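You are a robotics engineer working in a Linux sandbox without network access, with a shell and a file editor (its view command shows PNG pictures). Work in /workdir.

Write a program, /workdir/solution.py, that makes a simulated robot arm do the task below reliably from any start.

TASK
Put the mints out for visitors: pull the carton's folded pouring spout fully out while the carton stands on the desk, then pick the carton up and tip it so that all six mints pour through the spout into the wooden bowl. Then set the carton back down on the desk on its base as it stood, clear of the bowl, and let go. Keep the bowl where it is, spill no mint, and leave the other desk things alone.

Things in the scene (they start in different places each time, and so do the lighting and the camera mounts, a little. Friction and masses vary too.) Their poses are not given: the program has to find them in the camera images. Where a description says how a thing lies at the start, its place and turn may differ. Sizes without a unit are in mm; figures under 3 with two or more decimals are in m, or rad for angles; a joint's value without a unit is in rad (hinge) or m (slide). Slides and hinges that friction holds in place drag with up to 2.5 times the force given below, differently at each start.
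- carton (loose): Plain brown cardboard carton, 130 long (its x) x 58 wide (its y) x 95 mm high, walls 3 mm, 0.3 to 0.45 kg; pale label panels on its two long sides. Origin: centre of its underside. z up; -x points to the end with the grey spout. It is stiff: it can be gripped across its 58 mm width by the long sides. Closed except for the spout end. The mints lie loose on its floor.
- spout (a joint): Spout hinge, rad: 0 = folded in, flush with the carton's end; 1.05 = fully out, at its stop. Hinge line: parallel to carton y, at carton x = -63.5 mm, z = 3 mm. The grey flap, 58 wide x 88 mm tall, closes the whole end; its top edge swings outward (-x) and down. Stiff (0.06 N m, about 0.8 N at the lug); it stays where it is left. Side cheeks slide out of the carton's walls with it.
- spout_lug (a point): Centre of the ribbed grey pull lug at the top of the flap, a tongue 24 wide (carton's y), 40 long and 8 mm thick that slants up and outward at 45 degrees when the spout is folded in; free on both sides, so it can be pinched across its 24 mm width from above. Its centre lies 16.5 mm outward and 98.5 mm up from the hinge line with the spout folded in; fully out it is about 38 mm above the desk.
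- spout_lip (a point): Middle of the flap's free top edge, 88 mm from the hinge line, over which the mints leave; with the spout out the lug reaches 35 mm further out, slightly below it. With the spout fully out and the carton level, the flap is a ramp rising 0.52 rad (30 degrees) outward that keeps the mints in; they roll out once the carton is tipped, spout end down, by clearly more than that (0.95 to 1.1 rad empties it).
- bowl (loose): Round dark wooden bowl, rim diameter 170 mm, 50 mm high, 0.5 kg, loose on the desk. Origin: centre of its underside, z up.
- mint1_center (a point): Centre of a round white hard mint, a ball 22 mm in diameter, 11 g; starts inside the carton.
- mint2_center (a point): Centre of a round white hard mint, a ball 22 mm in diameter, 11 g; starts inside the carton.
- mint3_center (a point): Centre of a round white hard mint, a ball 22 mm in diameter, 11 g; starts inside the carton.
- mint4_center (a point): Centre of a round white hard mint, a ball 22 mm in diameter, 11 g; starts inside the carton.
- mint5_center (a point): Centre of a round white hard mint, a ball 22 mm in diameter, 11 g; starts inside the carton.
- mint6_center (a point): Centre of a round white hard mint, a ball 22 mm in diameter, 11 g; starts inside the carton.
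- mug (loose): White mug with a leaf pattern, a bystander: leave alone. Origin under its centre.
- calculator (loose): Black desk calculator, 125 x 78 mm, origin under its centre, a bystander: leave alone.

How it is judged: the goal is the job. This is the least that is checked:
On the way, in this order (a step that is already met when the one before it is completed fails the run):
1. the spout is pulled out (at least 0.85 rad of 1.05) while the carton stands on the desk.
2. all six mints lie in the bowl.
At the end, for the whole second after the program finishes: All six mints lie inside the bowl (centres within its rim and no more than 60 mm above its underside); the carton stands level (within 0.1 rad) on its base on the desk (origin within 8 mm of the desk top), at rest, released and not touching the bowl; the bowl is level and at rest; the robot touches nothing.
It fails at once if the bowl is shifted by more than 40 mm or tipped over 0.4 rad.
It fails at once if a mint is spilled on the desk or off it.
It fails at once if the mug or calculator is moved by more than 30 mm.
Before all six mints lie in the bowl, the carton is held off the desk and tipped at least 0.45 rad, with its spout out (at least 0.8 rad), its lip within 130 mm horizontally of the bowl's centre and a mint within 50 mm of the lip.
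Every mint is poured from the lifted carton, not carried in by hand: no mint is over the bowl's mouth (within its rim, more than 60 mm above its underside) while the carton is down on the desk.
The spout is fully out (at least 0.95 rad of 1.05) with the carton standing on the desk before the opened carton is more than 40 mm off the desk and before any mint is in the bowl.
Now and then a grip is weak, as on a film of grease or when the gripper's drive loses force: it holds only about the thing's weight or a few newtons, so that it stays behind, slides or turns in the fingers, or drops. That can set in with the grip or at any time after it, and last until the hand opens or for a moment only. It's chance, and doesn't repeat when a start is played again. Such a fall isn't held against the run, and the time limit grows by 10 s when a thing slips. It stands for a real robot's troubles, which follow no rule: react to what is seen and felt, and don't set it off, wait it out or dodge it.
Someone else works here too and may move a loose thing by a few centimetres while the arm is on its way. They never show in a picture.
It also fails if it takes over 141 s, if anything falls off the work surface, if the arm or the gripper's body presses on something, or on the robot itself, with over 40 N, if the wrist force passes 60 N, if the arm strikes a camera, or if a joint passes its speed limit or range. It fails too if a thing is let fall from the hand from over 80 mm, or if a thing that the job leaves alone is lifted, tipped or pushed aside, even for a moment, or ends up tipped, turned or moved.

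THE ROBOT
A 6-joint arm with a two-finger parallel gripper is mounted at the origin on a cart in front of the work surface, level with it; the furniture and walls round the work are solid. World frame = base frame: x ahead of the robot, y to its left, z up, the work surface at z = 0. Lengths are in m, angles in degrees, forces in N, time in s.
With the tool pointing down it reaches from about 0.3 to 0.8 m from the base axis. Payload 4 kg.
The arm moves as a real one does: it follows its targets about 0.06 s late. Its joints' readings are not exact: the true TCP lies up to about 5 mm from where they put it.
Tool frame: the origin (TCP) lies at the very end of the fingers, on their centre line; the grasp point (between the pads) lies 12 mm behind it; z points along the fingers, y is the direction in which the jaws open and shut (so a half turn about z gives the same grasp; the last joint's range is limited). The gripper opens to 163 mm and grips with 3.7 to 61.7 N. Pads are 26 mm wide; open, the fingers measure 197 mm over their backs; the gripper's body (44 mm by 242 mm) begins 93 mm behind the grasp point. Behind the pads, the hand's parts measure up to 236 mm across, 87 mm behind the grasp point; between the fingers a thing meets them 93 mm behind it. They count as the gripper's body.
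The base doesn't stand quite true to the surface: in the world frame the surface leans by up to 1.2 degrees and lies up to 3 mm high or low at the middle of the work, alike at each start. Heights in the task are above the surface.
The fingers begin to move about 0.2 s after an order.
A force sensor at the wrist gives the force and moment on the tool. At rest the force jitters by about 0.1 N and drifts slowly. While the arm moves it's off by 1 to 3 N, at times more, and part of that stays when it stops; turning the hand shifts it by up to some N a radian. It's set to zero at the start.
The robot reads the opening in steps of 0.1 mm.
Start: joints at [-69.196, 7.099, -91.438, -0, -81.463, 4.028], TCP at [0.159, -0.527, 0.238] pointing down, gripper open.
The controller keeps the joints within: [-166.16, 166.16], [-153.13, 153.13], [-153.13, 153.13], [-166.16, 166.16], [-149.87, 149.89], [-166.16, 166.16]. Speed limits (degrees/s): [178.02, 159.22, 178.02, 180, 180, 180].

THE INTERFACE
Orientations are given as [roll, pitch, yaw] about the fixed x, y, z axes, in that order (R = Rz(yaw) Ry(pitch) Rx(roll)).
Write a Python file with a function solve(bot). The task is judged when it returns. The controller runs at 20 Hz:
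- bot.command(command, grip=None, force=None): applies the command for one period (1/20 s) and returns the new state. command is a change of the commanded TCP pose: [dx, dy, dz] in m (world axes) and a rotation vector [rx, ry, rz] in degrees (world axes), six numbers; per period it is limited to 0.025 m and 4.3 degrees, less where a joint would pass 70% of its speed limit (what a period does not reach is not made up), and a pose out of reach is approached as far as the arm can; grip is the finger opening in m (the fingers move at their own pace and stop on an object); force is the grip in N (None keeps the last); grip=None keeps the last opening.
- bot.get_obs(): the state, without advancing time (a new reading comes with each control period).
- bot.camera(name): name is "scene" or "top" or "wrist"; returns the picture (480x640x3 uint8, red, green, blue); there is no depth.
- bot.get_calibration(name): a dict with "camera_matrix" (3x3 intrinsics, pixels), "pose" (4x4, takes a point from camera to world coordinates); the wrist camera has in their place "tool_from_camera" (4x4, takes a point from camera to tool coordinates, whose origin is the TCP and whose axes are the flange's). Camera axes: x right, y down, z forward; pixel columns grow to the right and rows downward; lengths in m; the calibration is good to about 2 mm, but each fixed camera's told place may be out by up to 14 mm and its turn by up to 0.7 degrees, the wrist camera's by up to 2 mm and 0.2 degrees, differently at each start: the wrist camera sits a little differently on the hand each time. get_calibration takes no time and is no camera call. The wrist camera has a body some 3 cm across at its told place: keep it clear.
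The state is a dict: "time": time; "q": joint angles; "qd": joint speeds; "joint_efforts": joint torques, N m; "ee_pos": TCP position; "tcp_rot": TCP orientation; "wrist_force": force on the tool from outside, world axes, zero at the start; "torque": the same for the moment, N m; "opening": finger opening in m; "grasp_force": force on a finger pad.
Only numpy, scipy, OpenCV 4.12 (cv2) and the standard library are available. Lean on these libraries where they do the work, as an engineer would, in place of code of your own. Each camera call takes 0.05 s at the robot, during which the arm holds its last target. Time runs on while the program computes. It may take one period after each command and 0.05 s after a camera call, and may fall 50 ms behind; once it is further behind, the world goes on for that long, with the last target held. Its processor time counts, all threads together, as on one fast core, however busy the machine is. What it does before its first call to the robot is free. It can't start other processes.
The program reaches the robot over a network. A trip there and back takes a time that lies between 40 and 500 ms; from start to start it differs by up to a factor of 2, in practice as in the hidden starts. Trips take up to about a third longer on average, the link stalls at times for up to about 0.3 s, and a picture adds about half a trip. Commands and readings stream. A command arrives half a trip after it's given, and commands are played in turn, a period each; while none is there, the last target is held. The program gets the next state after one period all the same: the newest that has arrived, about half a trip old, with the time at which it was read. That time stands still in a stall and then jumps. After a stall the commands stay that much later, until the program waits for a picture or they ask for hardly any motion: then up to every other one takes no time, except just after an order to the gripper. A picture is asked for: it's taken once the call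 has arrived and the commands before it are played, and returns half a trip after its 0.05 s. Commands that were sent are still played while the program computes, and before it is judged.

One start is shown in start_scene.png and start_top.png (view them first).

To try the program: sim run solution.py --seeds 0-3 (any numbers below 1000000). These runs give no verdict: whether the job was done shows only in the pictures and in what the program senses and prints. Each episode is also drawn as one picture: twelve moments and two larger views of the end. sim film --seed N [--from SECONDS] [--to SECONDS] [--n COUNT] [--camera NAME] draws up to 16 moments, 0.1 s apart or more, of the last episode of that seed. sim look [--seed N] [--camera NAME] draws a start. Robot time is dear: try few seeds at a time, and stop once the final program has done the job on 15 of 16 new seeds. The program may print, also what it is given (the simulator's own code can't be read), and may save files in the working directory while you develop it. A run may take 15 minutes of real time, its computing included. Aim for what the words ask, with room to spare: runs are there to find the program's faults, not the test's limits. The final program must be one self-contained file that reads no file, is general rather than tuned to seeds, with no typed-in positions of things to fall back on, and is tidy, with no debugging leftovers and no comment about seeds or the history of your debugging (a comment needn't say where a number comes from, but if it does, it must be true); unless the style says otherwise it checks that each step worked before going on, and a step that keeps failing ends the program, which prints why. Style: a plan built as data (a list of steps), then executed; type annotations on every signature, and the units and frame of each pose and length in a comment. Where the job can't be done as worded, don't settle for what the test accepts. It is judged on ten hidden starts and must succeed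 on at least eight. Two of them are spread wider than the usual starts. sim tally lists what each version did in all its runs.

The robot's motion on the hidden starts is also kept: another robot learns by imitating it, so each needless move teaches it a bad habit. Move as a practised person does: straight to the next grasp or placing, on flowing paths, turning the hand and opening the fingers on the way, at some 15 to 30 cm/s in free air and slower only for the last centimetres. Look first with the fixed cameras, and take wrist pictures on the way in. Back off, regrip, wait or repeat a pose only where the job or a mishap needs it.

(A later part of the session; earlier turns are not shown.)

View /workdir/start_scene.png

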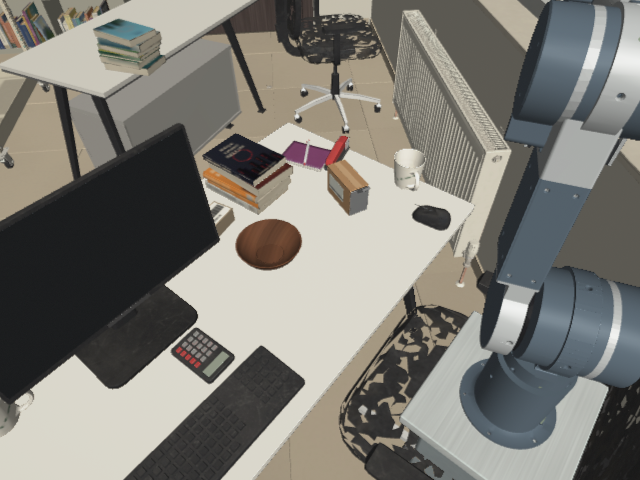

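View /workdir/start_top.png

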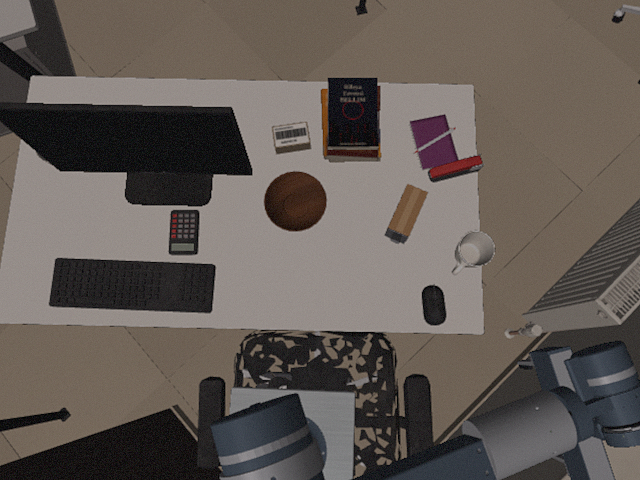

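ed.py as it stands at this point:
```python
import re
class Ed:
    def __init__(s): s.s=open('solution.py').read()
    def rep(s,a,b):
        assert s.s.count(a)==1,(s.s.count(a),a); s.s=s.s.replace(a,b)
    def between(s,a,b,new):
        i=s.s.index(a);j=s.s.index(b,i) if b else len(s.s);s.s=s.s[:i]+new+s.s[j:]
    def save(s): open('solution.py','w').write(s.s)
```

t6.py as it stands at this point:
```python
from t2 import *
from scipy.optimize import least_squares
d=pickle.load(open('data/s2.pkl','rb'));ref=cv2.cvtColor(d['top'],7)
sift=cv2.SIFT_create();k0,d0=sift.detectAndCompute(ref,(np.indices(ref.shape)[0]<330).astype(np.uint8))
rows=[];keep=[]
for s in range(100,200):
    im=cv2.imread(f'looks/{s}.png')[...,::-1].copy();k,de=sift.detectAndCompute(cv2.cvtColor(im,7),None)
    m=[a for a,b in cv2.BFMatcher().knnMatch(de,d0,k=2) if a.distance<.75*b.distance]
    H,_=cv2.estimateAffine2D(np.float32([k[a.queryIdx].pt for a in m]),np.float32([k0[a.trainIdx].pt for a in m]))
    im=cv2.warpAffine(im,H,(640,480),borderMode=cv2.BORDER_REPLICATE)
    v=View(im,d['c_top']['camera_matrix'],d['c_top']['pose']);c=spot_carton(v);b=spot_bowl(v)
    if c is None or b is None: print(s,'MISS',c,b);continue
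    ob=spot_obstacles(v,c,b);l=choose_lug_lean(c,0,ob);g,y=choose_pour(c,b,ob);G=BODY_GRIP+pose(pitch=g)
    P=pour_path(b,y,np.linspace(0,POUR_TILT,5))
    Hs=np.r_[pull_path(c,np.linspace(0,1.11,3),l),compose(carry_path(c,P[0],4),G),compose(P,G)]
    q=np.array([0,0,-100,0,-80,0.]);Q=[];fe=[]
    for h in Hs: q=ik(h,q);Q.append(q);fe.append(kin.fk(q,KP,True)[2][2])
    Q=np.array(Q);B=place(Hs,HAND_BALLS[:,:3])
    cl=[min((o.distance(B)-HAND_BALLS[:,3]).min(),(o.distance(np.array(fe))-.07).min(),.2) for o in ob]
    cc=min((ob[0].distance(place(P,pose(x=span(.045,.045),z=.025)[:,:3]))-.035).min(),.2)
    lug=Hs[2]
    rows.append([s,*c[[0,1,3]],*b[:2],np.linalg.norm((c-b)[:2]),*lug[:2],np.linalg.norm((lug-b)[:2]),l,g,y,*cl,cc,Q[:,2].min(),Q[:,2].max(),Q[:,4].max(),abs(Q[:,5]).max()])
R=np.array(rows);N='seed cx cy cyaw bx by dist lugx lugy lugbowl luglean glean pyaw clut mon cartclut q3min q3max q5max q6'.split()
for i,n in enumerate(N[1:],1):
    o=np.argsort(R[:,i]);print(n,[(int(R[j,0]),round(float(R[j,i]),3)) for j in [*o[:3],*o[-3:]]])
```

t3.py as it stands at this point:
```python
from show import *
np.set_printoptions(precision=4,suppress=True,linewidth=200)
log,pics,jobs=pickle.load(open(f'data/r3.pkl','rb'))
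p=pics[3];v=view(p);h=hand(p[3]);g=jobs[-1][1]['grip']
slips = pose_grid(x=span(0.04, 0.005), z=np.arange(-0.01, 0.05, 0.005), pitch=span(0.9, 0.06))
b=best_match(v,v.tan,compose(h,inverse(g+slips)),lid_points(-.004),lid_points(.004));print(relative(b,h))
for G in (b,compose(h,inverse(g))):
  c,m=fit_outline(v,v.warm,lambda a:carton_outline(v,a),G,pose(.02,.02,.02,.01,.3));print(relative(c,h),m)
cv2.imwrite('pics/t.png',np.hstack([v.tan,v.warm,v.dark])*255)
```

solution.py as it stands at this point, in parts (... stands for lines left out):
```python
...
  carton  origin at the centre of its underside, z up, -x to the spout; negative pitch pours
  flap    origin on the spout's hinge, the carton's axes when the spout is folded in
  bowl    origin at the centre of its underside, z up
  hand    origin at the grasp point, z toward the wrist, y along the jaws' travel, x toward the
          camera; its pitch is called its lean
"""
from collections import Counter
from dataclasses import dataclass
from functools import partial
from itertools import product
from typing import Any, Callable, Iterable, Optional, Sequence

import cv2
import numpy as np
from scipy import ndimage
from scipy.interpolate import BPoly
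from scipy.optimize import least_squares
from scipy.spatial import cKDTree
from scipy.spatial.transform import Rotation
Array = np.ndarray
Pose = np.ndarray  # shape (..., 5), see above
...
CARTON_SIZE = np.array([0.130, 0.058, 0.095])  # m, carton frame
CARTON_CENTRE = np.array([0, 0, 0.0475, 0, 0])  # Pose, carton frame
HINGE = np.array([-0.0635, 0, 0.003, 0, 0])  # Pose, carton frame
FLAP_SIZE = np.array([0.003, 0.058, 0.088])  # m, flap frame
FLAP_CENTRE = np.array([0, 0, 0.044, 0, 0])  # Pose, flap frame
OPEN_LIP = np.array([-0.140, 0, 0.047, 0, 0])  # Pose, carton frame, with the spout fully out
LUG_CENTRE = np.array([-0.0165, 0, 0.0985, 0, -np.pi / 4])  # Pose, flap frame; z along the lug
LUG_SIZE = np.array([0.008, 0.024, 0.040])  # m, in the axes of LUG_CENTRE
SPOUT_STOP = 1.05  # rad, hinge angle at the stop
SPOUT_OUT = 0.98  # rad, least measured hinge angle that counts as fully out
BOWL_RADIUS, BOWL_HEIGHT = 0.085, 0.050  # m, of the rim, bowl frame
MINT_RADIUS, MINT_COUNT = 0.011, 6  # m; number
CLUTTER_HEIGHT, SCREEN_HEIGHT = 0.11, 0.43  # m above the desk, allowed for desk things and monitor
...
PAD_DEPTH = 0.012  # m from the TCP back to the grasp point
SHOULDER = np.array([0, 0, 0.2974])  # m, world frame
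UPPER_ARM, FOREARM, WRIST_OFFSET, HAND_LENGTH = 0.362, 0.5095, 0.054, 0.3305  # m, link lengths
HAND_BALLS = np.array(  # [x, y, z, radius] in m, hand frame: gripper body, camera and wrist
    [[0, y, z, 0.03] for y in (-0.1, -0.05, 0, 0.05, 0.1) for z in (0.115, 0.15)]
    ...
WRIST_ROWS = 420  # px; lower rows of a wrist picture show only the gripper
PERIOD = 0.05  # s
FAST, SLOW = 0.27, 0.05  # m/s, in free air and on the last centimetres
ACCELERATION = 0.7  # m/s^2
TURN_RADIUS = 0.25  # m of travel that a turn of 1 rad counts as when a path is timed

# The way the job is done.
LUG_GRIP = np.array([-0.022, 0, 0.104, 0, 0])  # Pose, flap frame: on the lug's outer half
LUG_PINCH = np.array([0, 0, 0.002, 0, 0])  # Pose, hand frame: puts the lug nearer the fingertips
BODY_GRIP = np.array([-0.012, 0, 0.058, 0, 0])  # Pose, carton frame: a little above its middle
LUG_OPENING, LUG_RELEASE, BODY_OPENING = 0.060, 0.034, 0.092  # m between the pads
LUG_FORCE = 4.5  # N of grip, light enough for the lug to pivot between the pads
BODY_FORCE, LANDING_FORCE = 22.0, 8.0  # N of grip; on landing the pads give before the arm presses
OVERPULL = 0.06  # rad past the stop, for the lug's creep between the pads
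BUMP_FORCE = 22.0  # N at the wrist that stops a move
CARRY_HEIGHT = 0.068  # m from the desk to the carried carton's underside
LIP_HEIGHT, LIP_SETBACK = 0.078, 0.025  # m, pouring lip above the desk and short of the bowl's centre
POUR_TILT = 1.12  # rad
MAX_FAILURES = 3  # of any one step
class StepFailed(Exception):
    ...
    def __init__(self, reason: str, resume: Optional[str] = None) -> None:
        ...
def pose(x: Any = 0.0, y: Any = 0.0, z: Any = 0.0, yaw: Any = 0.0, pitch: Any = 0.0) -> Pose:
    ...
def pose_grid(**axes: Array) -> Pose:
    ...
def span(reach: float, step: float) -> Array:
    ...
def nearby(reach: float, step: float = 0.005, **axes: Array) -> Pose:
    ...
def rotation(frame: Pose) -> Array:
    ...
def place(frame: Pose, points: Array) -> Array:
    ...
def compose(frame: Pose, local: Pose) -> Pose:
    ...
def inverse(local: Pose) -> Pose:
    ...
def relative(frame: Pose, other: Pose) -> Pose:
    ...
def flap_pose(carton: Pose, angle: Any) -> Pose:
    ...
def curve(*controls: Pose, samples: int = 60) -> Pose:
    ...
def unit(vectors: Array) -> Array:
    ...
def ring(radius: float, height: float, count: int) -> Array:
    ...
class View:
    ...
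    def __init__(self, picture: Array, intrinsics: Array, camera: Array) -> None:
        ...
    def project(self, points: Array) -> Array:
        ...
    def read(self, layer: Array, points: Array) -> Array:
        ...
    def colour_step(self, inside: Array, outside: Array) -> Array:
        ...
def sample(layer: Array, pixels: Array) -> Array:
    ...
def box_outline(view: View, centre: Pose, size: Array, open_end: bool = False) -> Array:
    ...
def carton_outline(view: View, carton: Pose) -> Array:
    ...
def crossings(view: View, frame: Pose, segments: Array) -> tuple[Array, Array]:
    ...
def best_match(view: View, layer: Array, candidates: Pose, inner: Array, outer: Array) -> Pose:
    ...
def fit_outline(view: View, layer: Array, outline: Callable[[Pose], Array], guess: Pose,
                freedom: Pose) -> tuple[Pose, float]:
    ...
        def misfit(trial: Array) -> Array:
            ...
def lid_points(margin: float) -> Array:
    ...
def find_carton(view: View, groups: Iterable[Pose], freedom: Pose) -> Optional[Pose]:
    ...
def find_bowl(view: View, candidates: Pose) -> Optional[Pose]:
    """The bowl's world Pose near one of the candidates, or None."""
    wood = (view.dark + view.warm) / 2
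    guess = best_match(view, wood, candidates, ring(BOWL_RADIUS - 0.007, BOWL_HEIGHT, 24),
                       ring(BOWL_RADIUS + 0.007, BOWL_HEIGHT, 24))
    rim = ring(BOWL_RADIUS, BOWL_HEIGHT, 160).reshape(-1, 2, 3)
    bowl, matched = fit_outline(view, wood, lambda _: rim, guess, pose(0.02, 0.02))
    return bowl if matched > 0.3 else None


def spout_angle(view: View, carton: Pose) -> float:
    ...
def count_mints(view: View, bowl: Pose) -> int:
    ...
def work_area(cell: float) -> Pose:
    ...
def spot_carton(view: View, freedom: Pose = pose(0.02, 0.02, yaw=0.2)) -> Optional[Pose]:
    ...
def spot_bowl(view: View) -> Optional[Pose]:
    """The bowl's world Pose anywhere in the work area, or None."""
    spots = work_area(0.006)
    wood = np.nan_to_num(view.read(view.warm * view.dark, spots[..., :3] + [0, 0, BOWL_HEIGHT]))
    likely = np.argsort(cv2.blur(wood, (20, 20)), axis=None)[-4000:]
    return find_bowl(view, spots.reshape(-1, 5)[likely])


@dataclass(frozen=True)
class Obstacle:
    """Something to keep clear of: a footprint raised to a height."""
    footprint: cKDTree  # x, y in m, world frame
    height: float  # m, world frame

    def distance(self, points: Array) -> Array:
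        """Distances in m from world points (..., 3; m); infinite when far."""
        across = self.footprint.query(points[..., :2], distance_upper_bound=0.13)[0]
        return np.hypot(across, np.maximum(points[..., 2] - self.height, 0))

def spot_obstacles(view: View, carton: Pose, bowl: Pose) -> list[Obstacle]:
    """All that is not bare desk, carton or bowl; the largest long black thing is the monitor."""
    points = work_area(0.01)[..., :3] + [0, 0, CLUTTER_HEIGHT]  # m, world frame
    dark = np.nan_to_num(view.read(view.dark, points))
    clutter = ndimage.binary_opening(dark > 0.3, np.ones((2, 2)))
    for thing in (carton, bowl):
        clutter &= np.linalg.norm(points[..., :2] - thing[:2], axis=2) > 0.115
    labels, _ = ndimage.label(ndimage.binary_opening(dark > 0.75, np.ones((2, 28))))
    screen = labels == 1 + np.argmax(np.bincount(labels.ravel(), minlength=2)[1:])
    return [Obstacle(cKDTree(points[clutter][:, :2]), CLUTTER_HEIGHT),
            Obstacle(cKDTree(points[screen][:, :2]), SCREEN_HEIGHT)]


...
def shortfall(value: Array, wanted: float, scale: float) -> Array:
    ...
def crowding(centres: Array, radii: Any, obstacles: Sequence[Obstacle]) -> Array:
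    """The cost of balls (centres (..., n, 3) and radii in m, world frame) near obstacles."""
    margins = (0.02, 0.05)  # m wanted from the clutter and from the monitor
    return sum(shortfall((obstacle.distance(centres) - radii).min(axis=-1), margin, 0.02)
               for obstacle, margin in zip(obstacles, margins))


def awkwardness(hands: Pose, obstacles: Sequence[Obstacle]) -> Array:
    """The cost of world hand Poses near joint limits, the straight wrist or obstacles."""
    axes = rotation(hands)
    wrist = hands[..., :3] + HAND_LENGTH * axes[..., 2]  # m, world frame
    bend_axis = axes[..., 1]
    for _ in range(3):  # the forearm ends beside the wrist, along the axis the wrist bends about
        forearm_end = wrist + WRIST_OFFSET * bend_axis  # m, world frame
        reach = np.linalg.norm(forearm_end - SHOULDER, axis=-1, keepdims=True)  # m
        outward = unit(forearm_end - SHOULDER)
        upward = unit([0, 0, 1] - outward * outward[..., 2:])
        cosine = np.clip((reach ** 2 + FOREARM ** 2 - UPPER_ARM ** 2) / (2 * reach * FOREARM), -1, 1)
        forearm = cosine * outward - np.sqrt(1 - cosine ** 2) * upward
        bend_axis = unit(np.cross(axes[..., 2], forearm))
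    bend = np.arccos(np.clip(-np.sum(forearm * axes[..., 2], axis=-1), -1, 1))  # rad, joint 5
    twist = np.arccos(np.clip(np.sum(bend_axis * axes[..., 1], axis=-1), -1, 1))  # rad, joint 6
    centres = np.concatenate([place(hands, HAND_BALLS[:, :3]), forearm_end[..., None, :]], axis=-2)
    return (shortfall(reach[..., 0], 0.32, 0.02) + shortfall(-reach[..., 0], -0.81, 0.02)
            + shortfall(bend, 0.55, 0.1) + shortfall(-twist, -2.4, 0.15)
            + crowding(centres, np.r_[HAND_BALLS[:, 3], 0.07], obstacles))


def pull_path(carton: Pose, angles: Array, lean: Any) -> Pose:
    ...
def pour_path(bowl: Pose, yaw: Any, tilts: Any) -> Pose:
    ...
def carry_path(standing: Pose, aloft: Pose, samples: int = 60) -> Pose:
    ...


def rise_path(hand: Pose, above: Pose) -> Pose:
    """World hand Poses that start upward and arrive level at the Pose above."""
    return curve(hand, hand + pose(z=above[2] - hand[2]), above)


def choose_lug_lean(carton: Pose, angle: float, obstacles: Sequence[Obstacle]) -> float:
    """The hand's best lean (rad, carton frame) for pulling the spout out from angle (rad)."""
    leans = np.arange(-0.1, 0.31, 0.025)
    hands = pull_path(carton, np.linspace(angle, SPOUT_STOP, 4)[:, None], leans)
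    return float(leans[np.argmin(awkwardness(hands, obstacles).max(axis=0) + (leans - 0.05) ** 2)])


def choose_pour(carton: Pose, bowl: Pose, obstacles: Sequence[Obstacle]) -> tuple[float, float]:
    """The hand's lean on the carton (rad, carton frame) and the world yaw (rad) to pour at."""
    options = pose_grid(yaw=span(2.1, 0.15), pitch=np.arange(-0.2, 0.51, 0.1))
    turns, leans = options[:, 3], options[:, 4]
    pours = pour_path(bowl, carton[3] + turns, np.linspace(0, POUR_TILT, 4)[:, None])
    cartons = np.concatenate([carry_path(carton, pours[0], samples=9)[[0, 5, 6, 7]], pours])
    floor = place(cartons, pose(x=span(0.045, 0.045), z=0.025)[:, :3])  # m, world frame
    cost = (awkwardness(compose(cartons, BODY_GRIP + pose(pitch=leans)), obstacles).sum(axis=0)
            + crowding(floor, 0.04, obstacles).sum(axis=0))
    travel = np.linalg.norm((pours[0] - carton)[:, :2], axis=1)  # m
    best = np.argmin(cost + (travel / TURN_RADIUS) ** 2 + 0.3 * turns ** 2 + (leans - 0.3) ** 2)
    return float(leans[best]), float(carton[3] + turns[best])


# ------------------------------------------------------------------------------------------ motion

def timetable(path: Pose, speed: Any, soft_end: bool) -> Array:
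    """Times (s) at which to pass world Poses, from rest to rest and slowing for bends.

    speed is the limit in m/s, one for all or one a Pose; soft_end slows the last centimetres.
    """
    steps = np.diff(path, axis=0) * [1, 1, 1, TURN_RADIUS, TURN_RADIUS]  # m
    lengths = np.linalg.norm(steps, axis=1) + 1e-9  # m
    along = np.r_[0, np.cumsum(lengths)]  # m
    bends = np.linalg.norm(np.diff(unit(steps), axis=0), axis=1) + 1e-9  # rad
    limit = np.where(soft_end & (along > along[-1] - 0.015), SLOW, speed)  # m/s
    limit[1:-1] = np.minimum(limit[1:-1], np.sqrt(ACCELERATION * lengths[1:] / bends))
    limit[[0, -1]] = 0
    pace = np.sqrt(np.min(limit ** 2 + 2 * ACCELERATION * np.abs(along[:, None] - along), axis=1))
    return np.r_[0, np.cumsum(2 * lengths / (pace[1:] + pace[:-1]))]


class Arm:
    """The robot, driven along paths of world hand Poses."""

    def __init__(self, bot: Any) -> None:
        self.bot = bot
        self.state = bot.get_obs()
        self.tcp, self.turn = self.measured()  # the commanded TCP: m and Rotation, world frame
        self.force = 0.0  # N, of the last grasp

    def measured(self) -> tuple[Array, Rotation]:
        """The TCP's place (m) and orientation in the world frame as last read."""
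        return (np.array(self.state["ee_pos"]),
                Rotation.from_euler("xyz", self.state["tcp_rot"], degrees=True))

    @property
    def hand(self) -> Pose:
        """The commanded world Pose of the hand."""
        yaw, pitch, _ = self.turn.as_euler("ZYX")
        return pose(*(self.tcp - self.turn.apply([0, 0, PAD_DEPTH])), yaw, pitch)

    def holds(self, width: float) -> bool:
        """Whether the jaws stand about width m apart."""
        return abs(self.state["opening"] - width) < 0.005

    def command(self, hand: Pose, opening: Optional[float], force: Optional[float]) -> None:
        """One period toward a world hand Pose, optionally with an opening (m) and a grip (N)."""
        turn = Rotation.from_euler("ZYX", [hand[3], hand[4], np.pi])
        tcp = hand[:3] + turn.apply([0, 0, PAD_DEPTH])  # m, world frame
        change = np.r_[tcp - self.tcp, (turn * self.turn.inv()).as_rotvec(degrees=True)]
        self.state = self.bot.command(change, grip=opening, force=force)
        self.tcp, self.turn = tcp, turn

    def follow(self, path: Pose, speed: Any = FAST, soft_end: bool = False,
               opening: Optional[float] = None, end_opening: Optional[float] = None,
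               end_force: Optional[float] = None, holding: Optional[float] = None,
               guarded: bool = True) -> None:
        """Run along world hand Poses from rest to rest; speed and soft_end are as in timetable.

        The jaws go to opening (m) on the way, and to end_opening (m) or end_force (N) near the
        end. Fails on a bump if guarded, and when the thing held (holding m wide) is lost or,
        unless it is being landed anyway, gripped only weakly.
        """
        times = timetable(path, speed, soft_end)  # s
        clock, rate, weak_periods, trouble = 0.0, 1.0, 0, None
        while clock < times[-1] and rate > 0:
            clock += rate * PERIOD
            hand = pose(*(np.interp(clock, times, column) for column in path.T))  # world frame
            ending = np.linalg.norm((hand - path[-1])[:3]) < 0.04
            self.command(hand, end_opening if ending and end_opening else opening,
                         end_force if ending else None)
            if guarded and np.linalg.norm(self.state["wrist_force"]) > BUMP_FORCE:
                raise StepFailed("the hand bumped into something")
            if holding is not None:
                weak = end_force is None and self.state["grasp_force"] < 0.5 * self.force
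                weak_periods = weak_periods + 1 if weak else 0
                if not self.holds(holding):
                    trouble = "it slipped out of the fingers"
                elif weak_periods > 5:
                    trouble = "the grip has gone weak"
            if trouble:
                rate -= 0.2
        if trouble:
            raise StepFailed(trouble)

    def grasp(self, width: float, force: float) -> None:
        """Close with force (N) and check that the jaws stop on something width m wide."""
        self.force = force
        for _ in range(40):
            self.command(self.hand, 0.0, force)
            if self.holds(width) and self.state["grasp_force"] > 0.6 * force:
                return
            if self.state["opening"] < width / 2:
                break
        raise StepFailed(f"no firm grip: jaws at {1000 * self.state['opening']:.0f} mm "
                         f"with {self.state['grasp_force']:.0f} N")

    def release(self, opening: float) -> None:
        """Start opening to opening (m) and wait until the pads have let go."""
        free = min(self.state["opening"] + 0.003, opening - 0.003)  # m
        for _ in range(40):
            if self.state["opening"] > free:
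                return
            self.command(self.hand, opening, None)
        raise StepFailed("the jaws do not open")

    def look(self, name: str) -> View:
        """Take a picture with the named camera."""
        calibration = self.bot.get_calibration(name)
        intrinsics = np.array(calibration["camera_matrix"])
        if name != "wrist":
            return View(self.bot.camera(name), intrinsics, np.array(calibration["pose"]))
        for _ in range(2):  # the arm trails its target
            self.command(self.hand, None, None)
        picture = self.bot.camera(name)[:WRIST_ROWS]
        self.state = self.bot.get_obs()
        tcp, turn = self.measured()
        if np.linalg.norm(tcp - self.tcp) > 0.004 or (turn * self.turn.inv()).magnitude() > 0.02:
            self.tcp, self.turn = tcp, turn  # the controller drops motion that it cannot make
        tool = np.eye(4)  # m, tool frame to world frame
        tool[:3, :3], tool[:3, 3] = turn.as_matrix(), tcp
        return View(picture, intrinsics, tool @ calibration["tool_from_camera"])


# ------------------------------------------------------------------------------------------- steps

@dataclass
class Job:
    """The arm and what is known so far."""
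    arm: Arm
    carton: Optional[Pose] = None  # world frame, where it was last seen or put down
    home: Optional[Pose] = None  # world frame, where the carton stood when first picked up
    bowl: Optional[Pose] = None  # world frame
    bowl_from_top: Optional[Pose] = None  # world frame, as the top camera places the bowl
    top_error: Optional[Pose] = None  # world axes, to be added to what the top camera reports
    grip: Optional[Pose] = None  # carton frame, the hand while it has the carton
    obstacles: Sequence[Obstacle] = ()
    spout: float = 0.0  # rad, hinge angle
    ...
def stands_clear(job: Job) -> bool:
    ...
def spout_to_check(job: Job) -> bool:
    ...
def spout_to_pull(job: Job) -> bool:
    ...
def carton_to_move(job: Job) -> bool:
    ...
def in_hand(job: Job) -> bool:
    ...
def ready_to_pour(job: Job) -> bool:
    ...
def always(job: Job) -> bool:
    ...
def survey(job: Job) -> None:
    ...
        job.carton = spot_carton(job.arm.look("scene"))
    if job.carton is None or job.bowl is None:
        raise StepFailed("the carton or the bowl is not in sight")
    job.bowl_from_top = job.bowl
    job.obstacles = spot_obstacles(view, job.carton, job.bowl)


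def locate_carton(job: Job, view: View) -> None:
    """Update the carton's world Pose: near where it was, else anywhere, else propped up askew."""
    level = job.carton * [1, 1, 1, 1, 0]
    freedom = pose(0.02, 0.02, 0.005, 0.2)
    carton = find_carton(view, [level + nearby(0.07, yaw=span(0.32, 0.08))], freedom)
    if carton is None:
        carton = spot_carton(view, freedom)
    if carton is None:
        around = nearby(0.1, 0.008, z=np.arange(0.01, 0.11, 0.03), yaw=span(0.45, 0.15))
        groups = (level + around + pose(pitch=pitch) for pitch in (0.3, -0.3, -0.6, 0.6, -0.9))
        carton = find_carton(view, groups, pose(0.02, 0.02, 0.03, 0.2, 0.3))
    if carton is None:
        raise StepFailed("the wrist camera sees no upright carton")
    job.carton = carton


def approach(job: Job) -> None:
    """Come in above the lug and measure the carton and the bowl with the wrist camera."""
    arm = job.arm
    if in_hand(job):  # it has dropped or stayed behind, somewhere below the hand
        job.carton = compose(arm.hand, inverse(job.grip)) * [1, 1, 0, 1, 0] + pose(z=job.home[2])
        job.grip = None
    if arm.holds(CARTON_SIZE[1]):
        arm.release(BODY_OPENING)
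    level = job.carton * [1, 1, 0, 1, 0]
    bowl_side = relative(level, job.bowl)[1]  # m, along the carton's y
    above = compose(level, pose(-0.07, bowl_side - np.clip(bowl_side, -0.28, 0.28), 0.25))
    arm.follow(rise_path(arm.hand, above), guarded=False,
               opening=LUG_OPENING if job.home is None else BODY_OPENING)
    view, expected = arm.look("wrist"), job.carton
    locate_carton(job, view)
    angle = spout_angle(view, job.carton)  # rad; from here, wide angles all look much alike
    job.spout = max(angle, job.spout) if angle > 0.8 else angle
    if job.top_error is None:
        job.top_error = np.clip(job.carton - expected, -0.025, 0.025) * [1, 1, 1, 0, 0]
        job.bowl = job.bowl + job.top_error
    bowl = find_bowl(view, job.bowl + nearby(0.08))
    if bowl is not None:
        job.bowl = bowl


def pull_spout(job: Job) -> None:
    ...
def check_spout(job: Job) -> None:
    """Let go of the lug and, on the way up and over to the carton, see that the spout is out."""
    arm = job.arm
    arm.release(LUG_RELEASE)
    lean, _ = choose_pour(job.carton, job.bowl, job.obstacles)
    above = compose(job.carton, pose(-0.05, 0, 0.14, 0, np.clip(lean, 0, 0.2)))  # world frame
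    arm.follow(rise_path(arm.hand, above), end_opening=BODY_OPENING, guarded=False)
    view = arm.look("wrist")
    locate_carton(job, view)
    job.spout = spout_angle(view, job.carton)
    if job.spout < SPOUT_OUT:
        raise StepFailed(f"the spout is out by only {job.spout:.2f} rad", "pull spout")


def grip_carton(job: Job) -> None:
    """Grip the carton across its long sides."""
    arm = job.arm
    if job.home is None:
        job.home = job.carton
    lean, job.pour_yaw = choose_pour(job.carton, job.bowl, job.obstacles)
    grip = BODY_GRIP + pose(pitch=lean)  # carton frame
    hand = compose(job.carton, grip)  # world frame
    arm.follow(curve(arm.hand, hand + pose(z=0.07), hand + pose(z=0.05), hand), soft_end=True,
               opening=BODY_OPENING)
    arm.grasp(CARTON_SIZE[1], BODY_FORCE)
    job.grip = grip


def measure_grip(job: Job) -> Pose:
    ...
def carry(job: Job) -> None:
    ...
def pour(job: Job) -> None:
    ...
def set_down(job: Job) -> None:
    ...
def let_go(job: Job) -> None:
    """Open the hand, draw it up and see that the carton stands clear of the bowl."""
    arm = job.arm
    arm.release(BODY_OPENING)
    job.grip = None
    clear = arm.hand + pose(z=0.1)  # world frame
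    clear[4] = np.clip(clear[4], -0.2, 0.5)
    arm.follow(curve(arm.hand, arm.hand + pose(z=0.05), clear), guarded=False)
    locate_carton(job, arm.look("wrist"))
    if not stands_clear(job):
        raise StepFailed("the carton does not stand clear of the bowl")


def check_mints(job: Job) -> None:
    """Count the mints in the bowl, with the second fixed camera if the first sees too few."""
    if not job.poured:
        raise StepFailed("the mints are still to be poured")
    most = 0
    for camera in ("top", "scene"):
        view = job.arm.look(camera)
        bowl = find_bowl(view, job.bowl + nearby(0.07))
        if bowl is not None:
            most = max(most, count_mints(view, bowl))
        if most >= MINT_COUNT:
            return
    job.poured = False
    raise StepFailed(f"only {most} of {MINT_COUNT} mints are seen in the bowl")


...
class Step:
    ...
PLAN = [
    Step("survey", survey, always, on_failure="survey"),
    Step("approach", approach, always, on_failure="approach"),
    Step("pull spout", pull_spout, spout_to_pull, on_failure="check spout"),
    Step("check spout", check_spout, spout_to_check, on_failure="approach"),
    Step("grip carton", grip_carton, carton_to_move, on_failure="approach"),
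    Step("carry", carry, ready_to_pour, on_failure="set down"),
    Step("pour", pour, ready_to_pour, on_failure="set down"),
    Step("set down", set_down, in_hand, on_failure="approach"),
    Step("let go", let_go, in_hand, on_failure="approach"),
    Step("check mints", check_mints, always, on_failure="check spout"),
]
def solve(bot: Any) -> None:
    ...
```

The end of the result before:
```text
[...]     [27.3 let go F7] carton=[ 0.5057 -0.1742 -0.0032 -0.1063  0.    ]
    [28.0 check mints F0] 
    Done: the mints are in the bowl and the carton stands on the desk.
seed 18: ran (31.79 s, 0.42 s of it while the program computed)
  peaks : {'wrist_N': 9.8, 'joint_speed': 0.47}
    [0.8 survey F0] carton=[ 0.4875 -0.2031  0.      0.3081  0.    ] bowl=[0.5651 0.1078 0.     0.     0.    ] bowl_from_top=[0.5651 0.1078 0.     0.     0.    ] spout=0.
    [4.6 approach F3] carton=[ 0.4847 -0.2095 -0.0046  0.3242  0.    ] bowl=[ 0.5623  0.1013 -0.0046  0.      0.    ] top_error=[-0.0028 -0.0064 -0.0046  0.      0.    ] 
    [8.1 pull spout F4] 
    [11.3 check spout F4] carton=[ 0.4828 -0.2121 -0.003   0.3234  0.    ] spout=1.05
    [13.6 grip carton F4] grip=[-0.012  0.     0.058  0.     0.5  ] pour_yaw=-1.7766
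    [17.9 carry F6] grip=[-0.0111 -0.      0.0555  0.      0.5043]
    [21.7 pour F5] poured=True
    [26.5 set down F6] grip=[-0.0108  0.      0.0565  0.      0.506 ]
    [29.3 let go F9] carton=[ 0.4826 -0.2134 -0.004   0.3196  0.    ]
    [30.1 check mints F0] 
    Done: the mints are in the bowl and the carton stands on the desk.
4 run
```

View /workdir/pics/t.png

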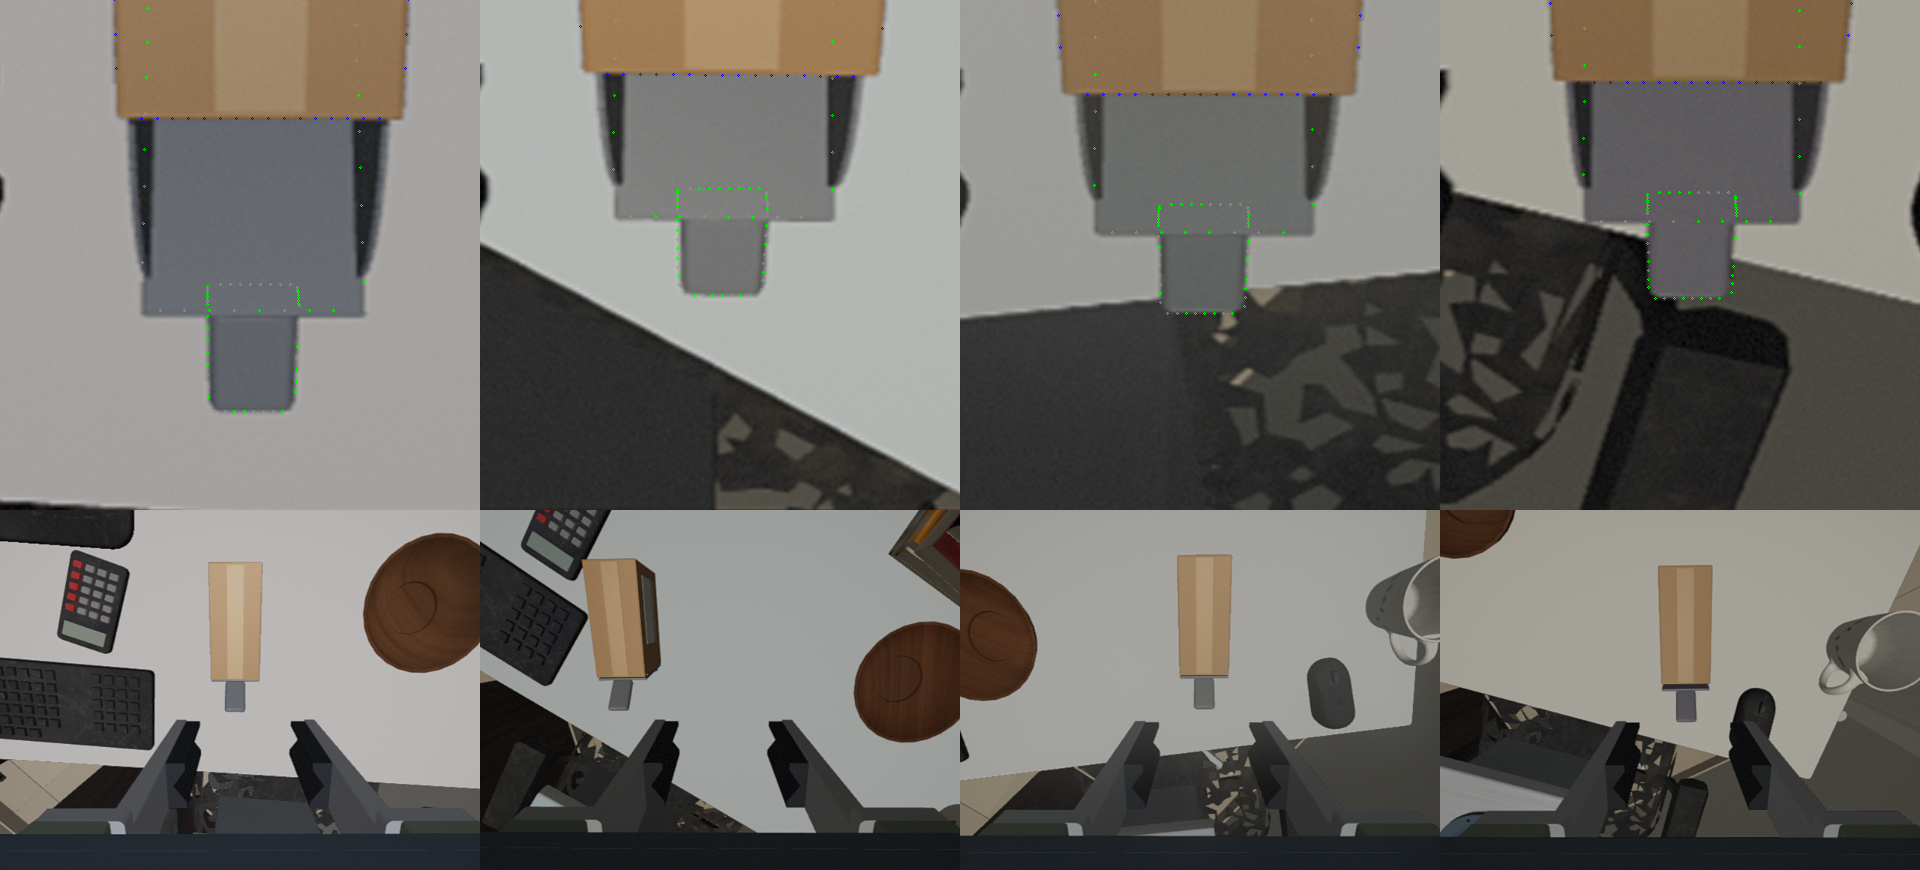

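```bash
cd /workdir; python3 - <<'E'
from ed import Ed
e=Ed()
e.rep("BODY_GRIP = np.array([-0.012, 0, 0.058, 0, 0])  # Pose, carton frame: a little above its middle","BODY_GRIP = np.array([-0.006, 0, 0.058, 0, 0])  # Pose, carton frame: a little above its middle\nHIGH_GRIP = np.array([-0.006, 0, 0.076, 0, 0])  # Pose, carton frame: fingertips above the rim")
e.rep("0.060, 0.034, 0.092","0.060, 0.034, 0.086")
e.rep("ring(BOWL_RADIUS, BOWL_HEIGHT, 160)","ring(BOWL_RADIUS, BOWL_HEIGHT, 280)")
e.between("def choose_pour","# ------------------------------------------------------------------------------------------ motion",'''def choose_pour(carton: Pose, bowl: Pose, obstacles: Sequence[Obstacle]) -> tuple[Pose, float]:
    """The hand's Pose on the carton (carton frame) and the world yaw (rad) to pour at."""
    beside_bowl = np.linalg.norm((bowl - carton)[:2]) < BOWL_RADIUS + BODY_OPENING / 2 + 0.035
    options = pose_grid(yaw=span(2.4, 0.15), pitch=np.arange(-0.3, 0.81, 0.1))
    turns, leans = options[:, 3], options[:, 4]  # rad
    grips = (HIGH_GRIP if beside_bowl else BODY_GRIP) + pose(pitch=leans)
    pours = pour_path(bowl, carton[3] + turns, np.linspace(0, POUR_TILT, 5)[:, None])
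    cartons = np.concatenate([carry_path(carton, pours[0], samples=11)[[0, 6, 8, 9]], pours])
    floor = place(cartons, pose(x=span(0.045, 0.045), z=0.025)[:, :3])  # m, world frame
    risk = awkwardness(compose(cartons, grips), obstacles) + crowding(floor, 0.04, obstacles)
    travel = np.linalg.norm((pours[0] - carton)[:, :2], axis=1)  # m
    effort = (travel / TURN_RADIUS) ** 2 + 0.3 * turns ** 2 + 2 * (leans - 0.3) ** 2
    best = np.argmin(risk.sum(axis=0) + effort)
    return grips[best], float(carton[3] + turns[best])


''')
e.between("    margins = (0.02, 0.05)","def awkwardness",'''    gaps = [(obstacle.distance(centres) - radii).min(axis=-1) for obstacle in obstacles]  # m
    return sum(shortfall(gap, obstacle.margin, 0.02) + shortfall(gap, 0.005, 0.003)
               for gap, obstacle in zip(gaps, obstacles))


''')
e.rep("    height: float  # m, world frame\n",'''    height: float  # m, world frame
    margin: float  # m of room to leave where possible

    def shifted(self, offset: Array) -> "Obstacle":
        """The obstacle moved by offset (x, y in m, world axes)."""
        return replace(self, footprint=cKDTree(self.footprint.data + offset))
''')
e.rep("import dataclass\n","import dataclass, replace\n")
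e.rep("CLUTTER_HEIGHT),\n","CLUTTER_HEIGHT, margin=0.02),\n");e.rep("SCREEN_HEIGHT)]","SCREEN_HEIGHT, margin=0.05)]")
e.rep("    lean, _ = choose_pour","    grip, _ = choose_pour");e.rep("np.clip(lean, 0, 0.2)","np.clip(grip[4], 0, 0.2)")
e.rep("    lean, job.pour_yaw = choose_pour(job.carton, job.bowl, job.obstacles)\n    grip = BODY_GRIP + pose(pitch=lean)  # carton frame\n","    grip, job.pour_yaw = choose_pour(job.carton, job.bowl, job.obstacles)\n")
e.rep("        job.bowl = job.bowl + job.top_error\n","        job.bowl = job.bowl + job.top_error\n        job.obstacles = [obstacle.shifted(job.top_error[:2]) for obstacle in job.obstacles]\n")
e.between("    level = job.carton * [1, 1, 0, 1, 0]\n    bowl_side","               opening=LUG_OPENING if job.home","    arm.follow(rise_path(arm.hand, vantage(job.carton, job.bowl)), guarded=False,\n")
e.rep("def choose_lug_lean",'''def vantage(carton: Pose, bowl: Pose) -> Pose:
    """A world hand Pose above the lug, shifted aside until the wrist camera sees the bowl too."""
    level = carton * [1, 1, 0, 1, 0]
    behind, aside = relative(level, bowl)[:2]  # m, the bowl in the carton frame
    half_view = 0.27 - 0.35 * max(behind, 0)  # m
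    shift = np.clip(aside - np.clip(aside, -half_view, half_view), -0.13, 0.13)  # m
    return compose(level, pose(-0.07, shift, 0.26))


def choose_lug_lean''')
e.rep("    obstacles: Sequence[Obstacle] = ()\n","    last_view: Optional[View] = None  # the wrist picture in which the carton was last looked for\n    obstacles: Sequence[Obstacle] = ()\n")
e.between("def locate_carton","    level = job.carton * [1, 1, 1",'''def locate_carton(job: Job) -> None:
    """Find the carton with the wrist camera: near where it was, else anywhere, else propped up."""
    view = job.last_view = job.arm.look("wrist")
''')
e.rep('''    view, expected = arm.look("wrist"), job.carton
    locate_carton(job, view)
    angle = spout_angle(view, job.carton)  # rad; from here, wide angles all look much alike''','''    expected = job.carton
    locate_carton(job)
    angle = spout_angle(job.last_view, job.carton)  # rad; from here, wide angles look much alike''')
e.rep("find_bowl(view, job.bowl + nearby(0.08))","find_bowl(job.last_view, job.bowl + nearby(0.08))")
e.rep('''    view = arm.look("wrist")
    locate_carton(job, view)
    job.spout = spout_angle(view,''','''    locate_carton(job)
    job.spout = spout_angle(job.last_view,''')
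e.rep('locate_carton(job, arm.look("wrist"))','locate_carton(job)')
e.rep('''    for camera in ("top", "scene"):
        view = job.arm.look(camera)
''','''    for view in chain([job.last_view], map(job.arm.look, ("top", "scene"))):
''')
e.rep("import product","import chain, product")
e.rep("with the second fixed camera if the first sees too few","with one camera after another until all are seen")
e.save()
t=open('t6.py').read()
t=t.replace("g,y=choose_pour(c,b,ob);G=BODY_GRIP+pose(pitch=g)","G,y=choose_pour(c,b,ob);g=G[4]")
t=t.replace("    lug=Hs[2]\n","""    lug=Hs[2];h=vantage(c,b);r=Rotation.from_euler('ZYX',[h[3],h[4],np.pi]);T=np.eye(4);T[:3,:3]=r.as_matrix();T[:3,3]=h[:3]+r.apply([0,0,.012])
    px=View(im,d['c_wrist']['camera_matrix'],T@d['c_wrist']['tool_from_camera']).project(place(b,ring(.085,.05,100)));vis=np.mean(((px>10)&(px<[630,410])).all(1))
    fg=min(ob[0].footprint.query(lug[:2])[0],.3)
""").replace("abs(Q[:,5]).max()]","abs(Q[:,5]).max(),vis,fg]").replace("q6'","q6 vis lugclut'")
open('t6.py','w').write(t)
E
OMP_NUM_THREADS=1 python3 t6.py | tail -13
```

```text
lugbowl [(124, 0.187), (194, 0.205), (189, 0.21), (100, 0.44), (168, 0.464), (174, 0.475)]
luglean [(146, -0.1), (193, -0.1), (125, -0.05), (161, 0.225), (150, 0.3), (115, 0.3)]
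glean [(102, -0.3), (112, -0.3), (126, -0.3), (104, 0.7), (177, 0.7), (162, 0.8)]
pyaw [(193, -2.643), (162, -2.233), (104, -1.96), (155, 1.553), (171, 1.574), (117, 1.694)]
clut [(116, -0.001), (165, 0.007), (167, 0.007), (147, 0.083), (190, 0.083), (123, 0.089)]
mon [(162, -0.038), (116, -0.014), (130, -0.0), (190, 0.2), (189, 0.2), (185, 0.2)]
cartclut [(193, 0.002), (111, 0.009), (133, 0.021), (181, 0.2), (182, 0.2), (177, 0.2)]
q3min [(168, -133.563), (132, -132.251), (136, -129.743), (115, -103.635), (161, -98.327), (135, -97.651)]
q3max [(128, -92.418), (166, -88.264), (184, -87.782), (130, -38.446), (193, -26.745), (116, 71.169)]
q5max [(115, -70.028), (161, -67.486), (150, -65.946), (128, -42.132), (184, -41.745), (171, -41.627)]
q6 [(146, 87.571), (132, 95.873), (116, 96.147), (150, 136.966), (193, 137.806), (162, 143.786)]
vis [(199, 0.0), (162, 0.3), (168, 0.33), (194, 1.0), (189, 1.0), (198, 1.0)]
lugclut [(100, 0.024), (176, 0.027), (181, 0.032), (185, 0.194), (163, 0.201), (124, 0.201)]
```

```bash
cd /workdir; sed -e 's/for s in range(100,200)/for s in (162,116,130,126,193,199,113,100)/' -e '/^R=np.array/,$d' t6.py > t7.py; cat >> t7.py <<'E'
    D=np.c_[ob[1].distance(B)-HAND_BALLS[:,3],ob[1].distance(np.array(fe))-.07];i,j=np.unravel_index(D.argmin(),D.shape)
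    print(s,c,b[:2],G,round(y,2),'pose',i,'ball',j,(B[i,j] if j<13 else fe[i]),D.min(1).clip(max=.2))
    keep.append(cv2.resize(im[50:350,130:530,::-1],(480,360)))
cv2.imwrite('pics/t.png',np.vstack([np.hstack(keep[:4]),np.hstack(keep[4:])]))
E
OMP_NUM_THREADS=1 python3 t7.py
```

View /workdir/pics/t.png

```text
162 [ 0.528 -0.139  0.     0.017  0.   ] [0.688 0.134] [-0.006  0.     0.058  0.     0.8  ] -2.23 pose 11 ball 11 [0.689 0.135 0.431] [ 0.2    0.2    0.2    0.091  0.088  0.098  0.2    0.2    0.2    0.08   0.02  -0.038]
116 [ 0.632 -0.138  0.     0.409  0.   ] [0.674 0.034] [-0.006  0.     0.058  0.     0.7  ] -1.54 pose 11 ball 13 [0.684 0.143 0.484] [ 0.2    0.2    0.2    0.2    0.2    0.2    0.2    0.2    0.2    0.2    0.067 -0.014]
130 [ 0.615 -0.238  0.    -0.279  0.   ] [0.662 0.018] [-0.006  0.     0.058  0.     0.5  ] -1.48 pose 11 ball 12 [0.651 0.136 0.472] [ 0.2    0.2    0.2    0.2    0.2    0.2    0.2    0.2    0.2    0.2    0.027 -0.   ]
126 [ 0.686  0.037  0.    -0.217  0.   ] [ 0.571 -0.221] [-0.006  0.     0.058  0.    -0.3  ] 1.13 pose 3 ball 8 [0.669 0.143 0.168] [0.048 0.094 0.2   0.002 0.008 0.066 0.2   0.2   0.2   0.2   0.2   0.2  ]
193 [ 0.691  0.072  0.    -0.543  0.   ] [ 0.641 -0.251] [-0.006  0.     0.058  0.     0.6  ] -2.64 pose 3 ball 8 [0.793 0.127 0.153] [0.011 0.055 0.079 0.01  0.029 0.2   0.2   0.2   0.2   0.2   0.2   0.2  ]
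199 [ 0.528 -0.077  0.    -0.79   0.   ] [ 0.635 -0.288] [-0.006  0.     0.058  0.     0.3  ] 1.31 pose 7 ball 13 [0.697 0.012 0.427] [0.2   0.2   0.2   0.2   0.2   0.2   0.058 0.058 0.2   0.2   0.2   0.2  ]
113 [ 0.55  -0.11   0.    -0.122  0.   ] [ 0.556 -0.256] [-0.006  0.     0.076  0.     0.3  ] 0.93 pose 7 ball 13 [0.707 0.002 0.447] [0.2   0.2   0.2   0.2   0.2   0.2   0.059 0.059 0.2   0.2   0.2   0.2  ]
100 [ 0.597  0.132  0.    -0.329  0.   ] [ 0.587 -0.228] [-0.006  0.     0.058  0.    -0.1  ] 1.47 pose 3 ball 10 [0.646 0.115 0.226] [0.103 0.2   0.2   0.044 0.044 0.057 0.2   0.2   0.2   0.2   0.2   0.2  ]
```

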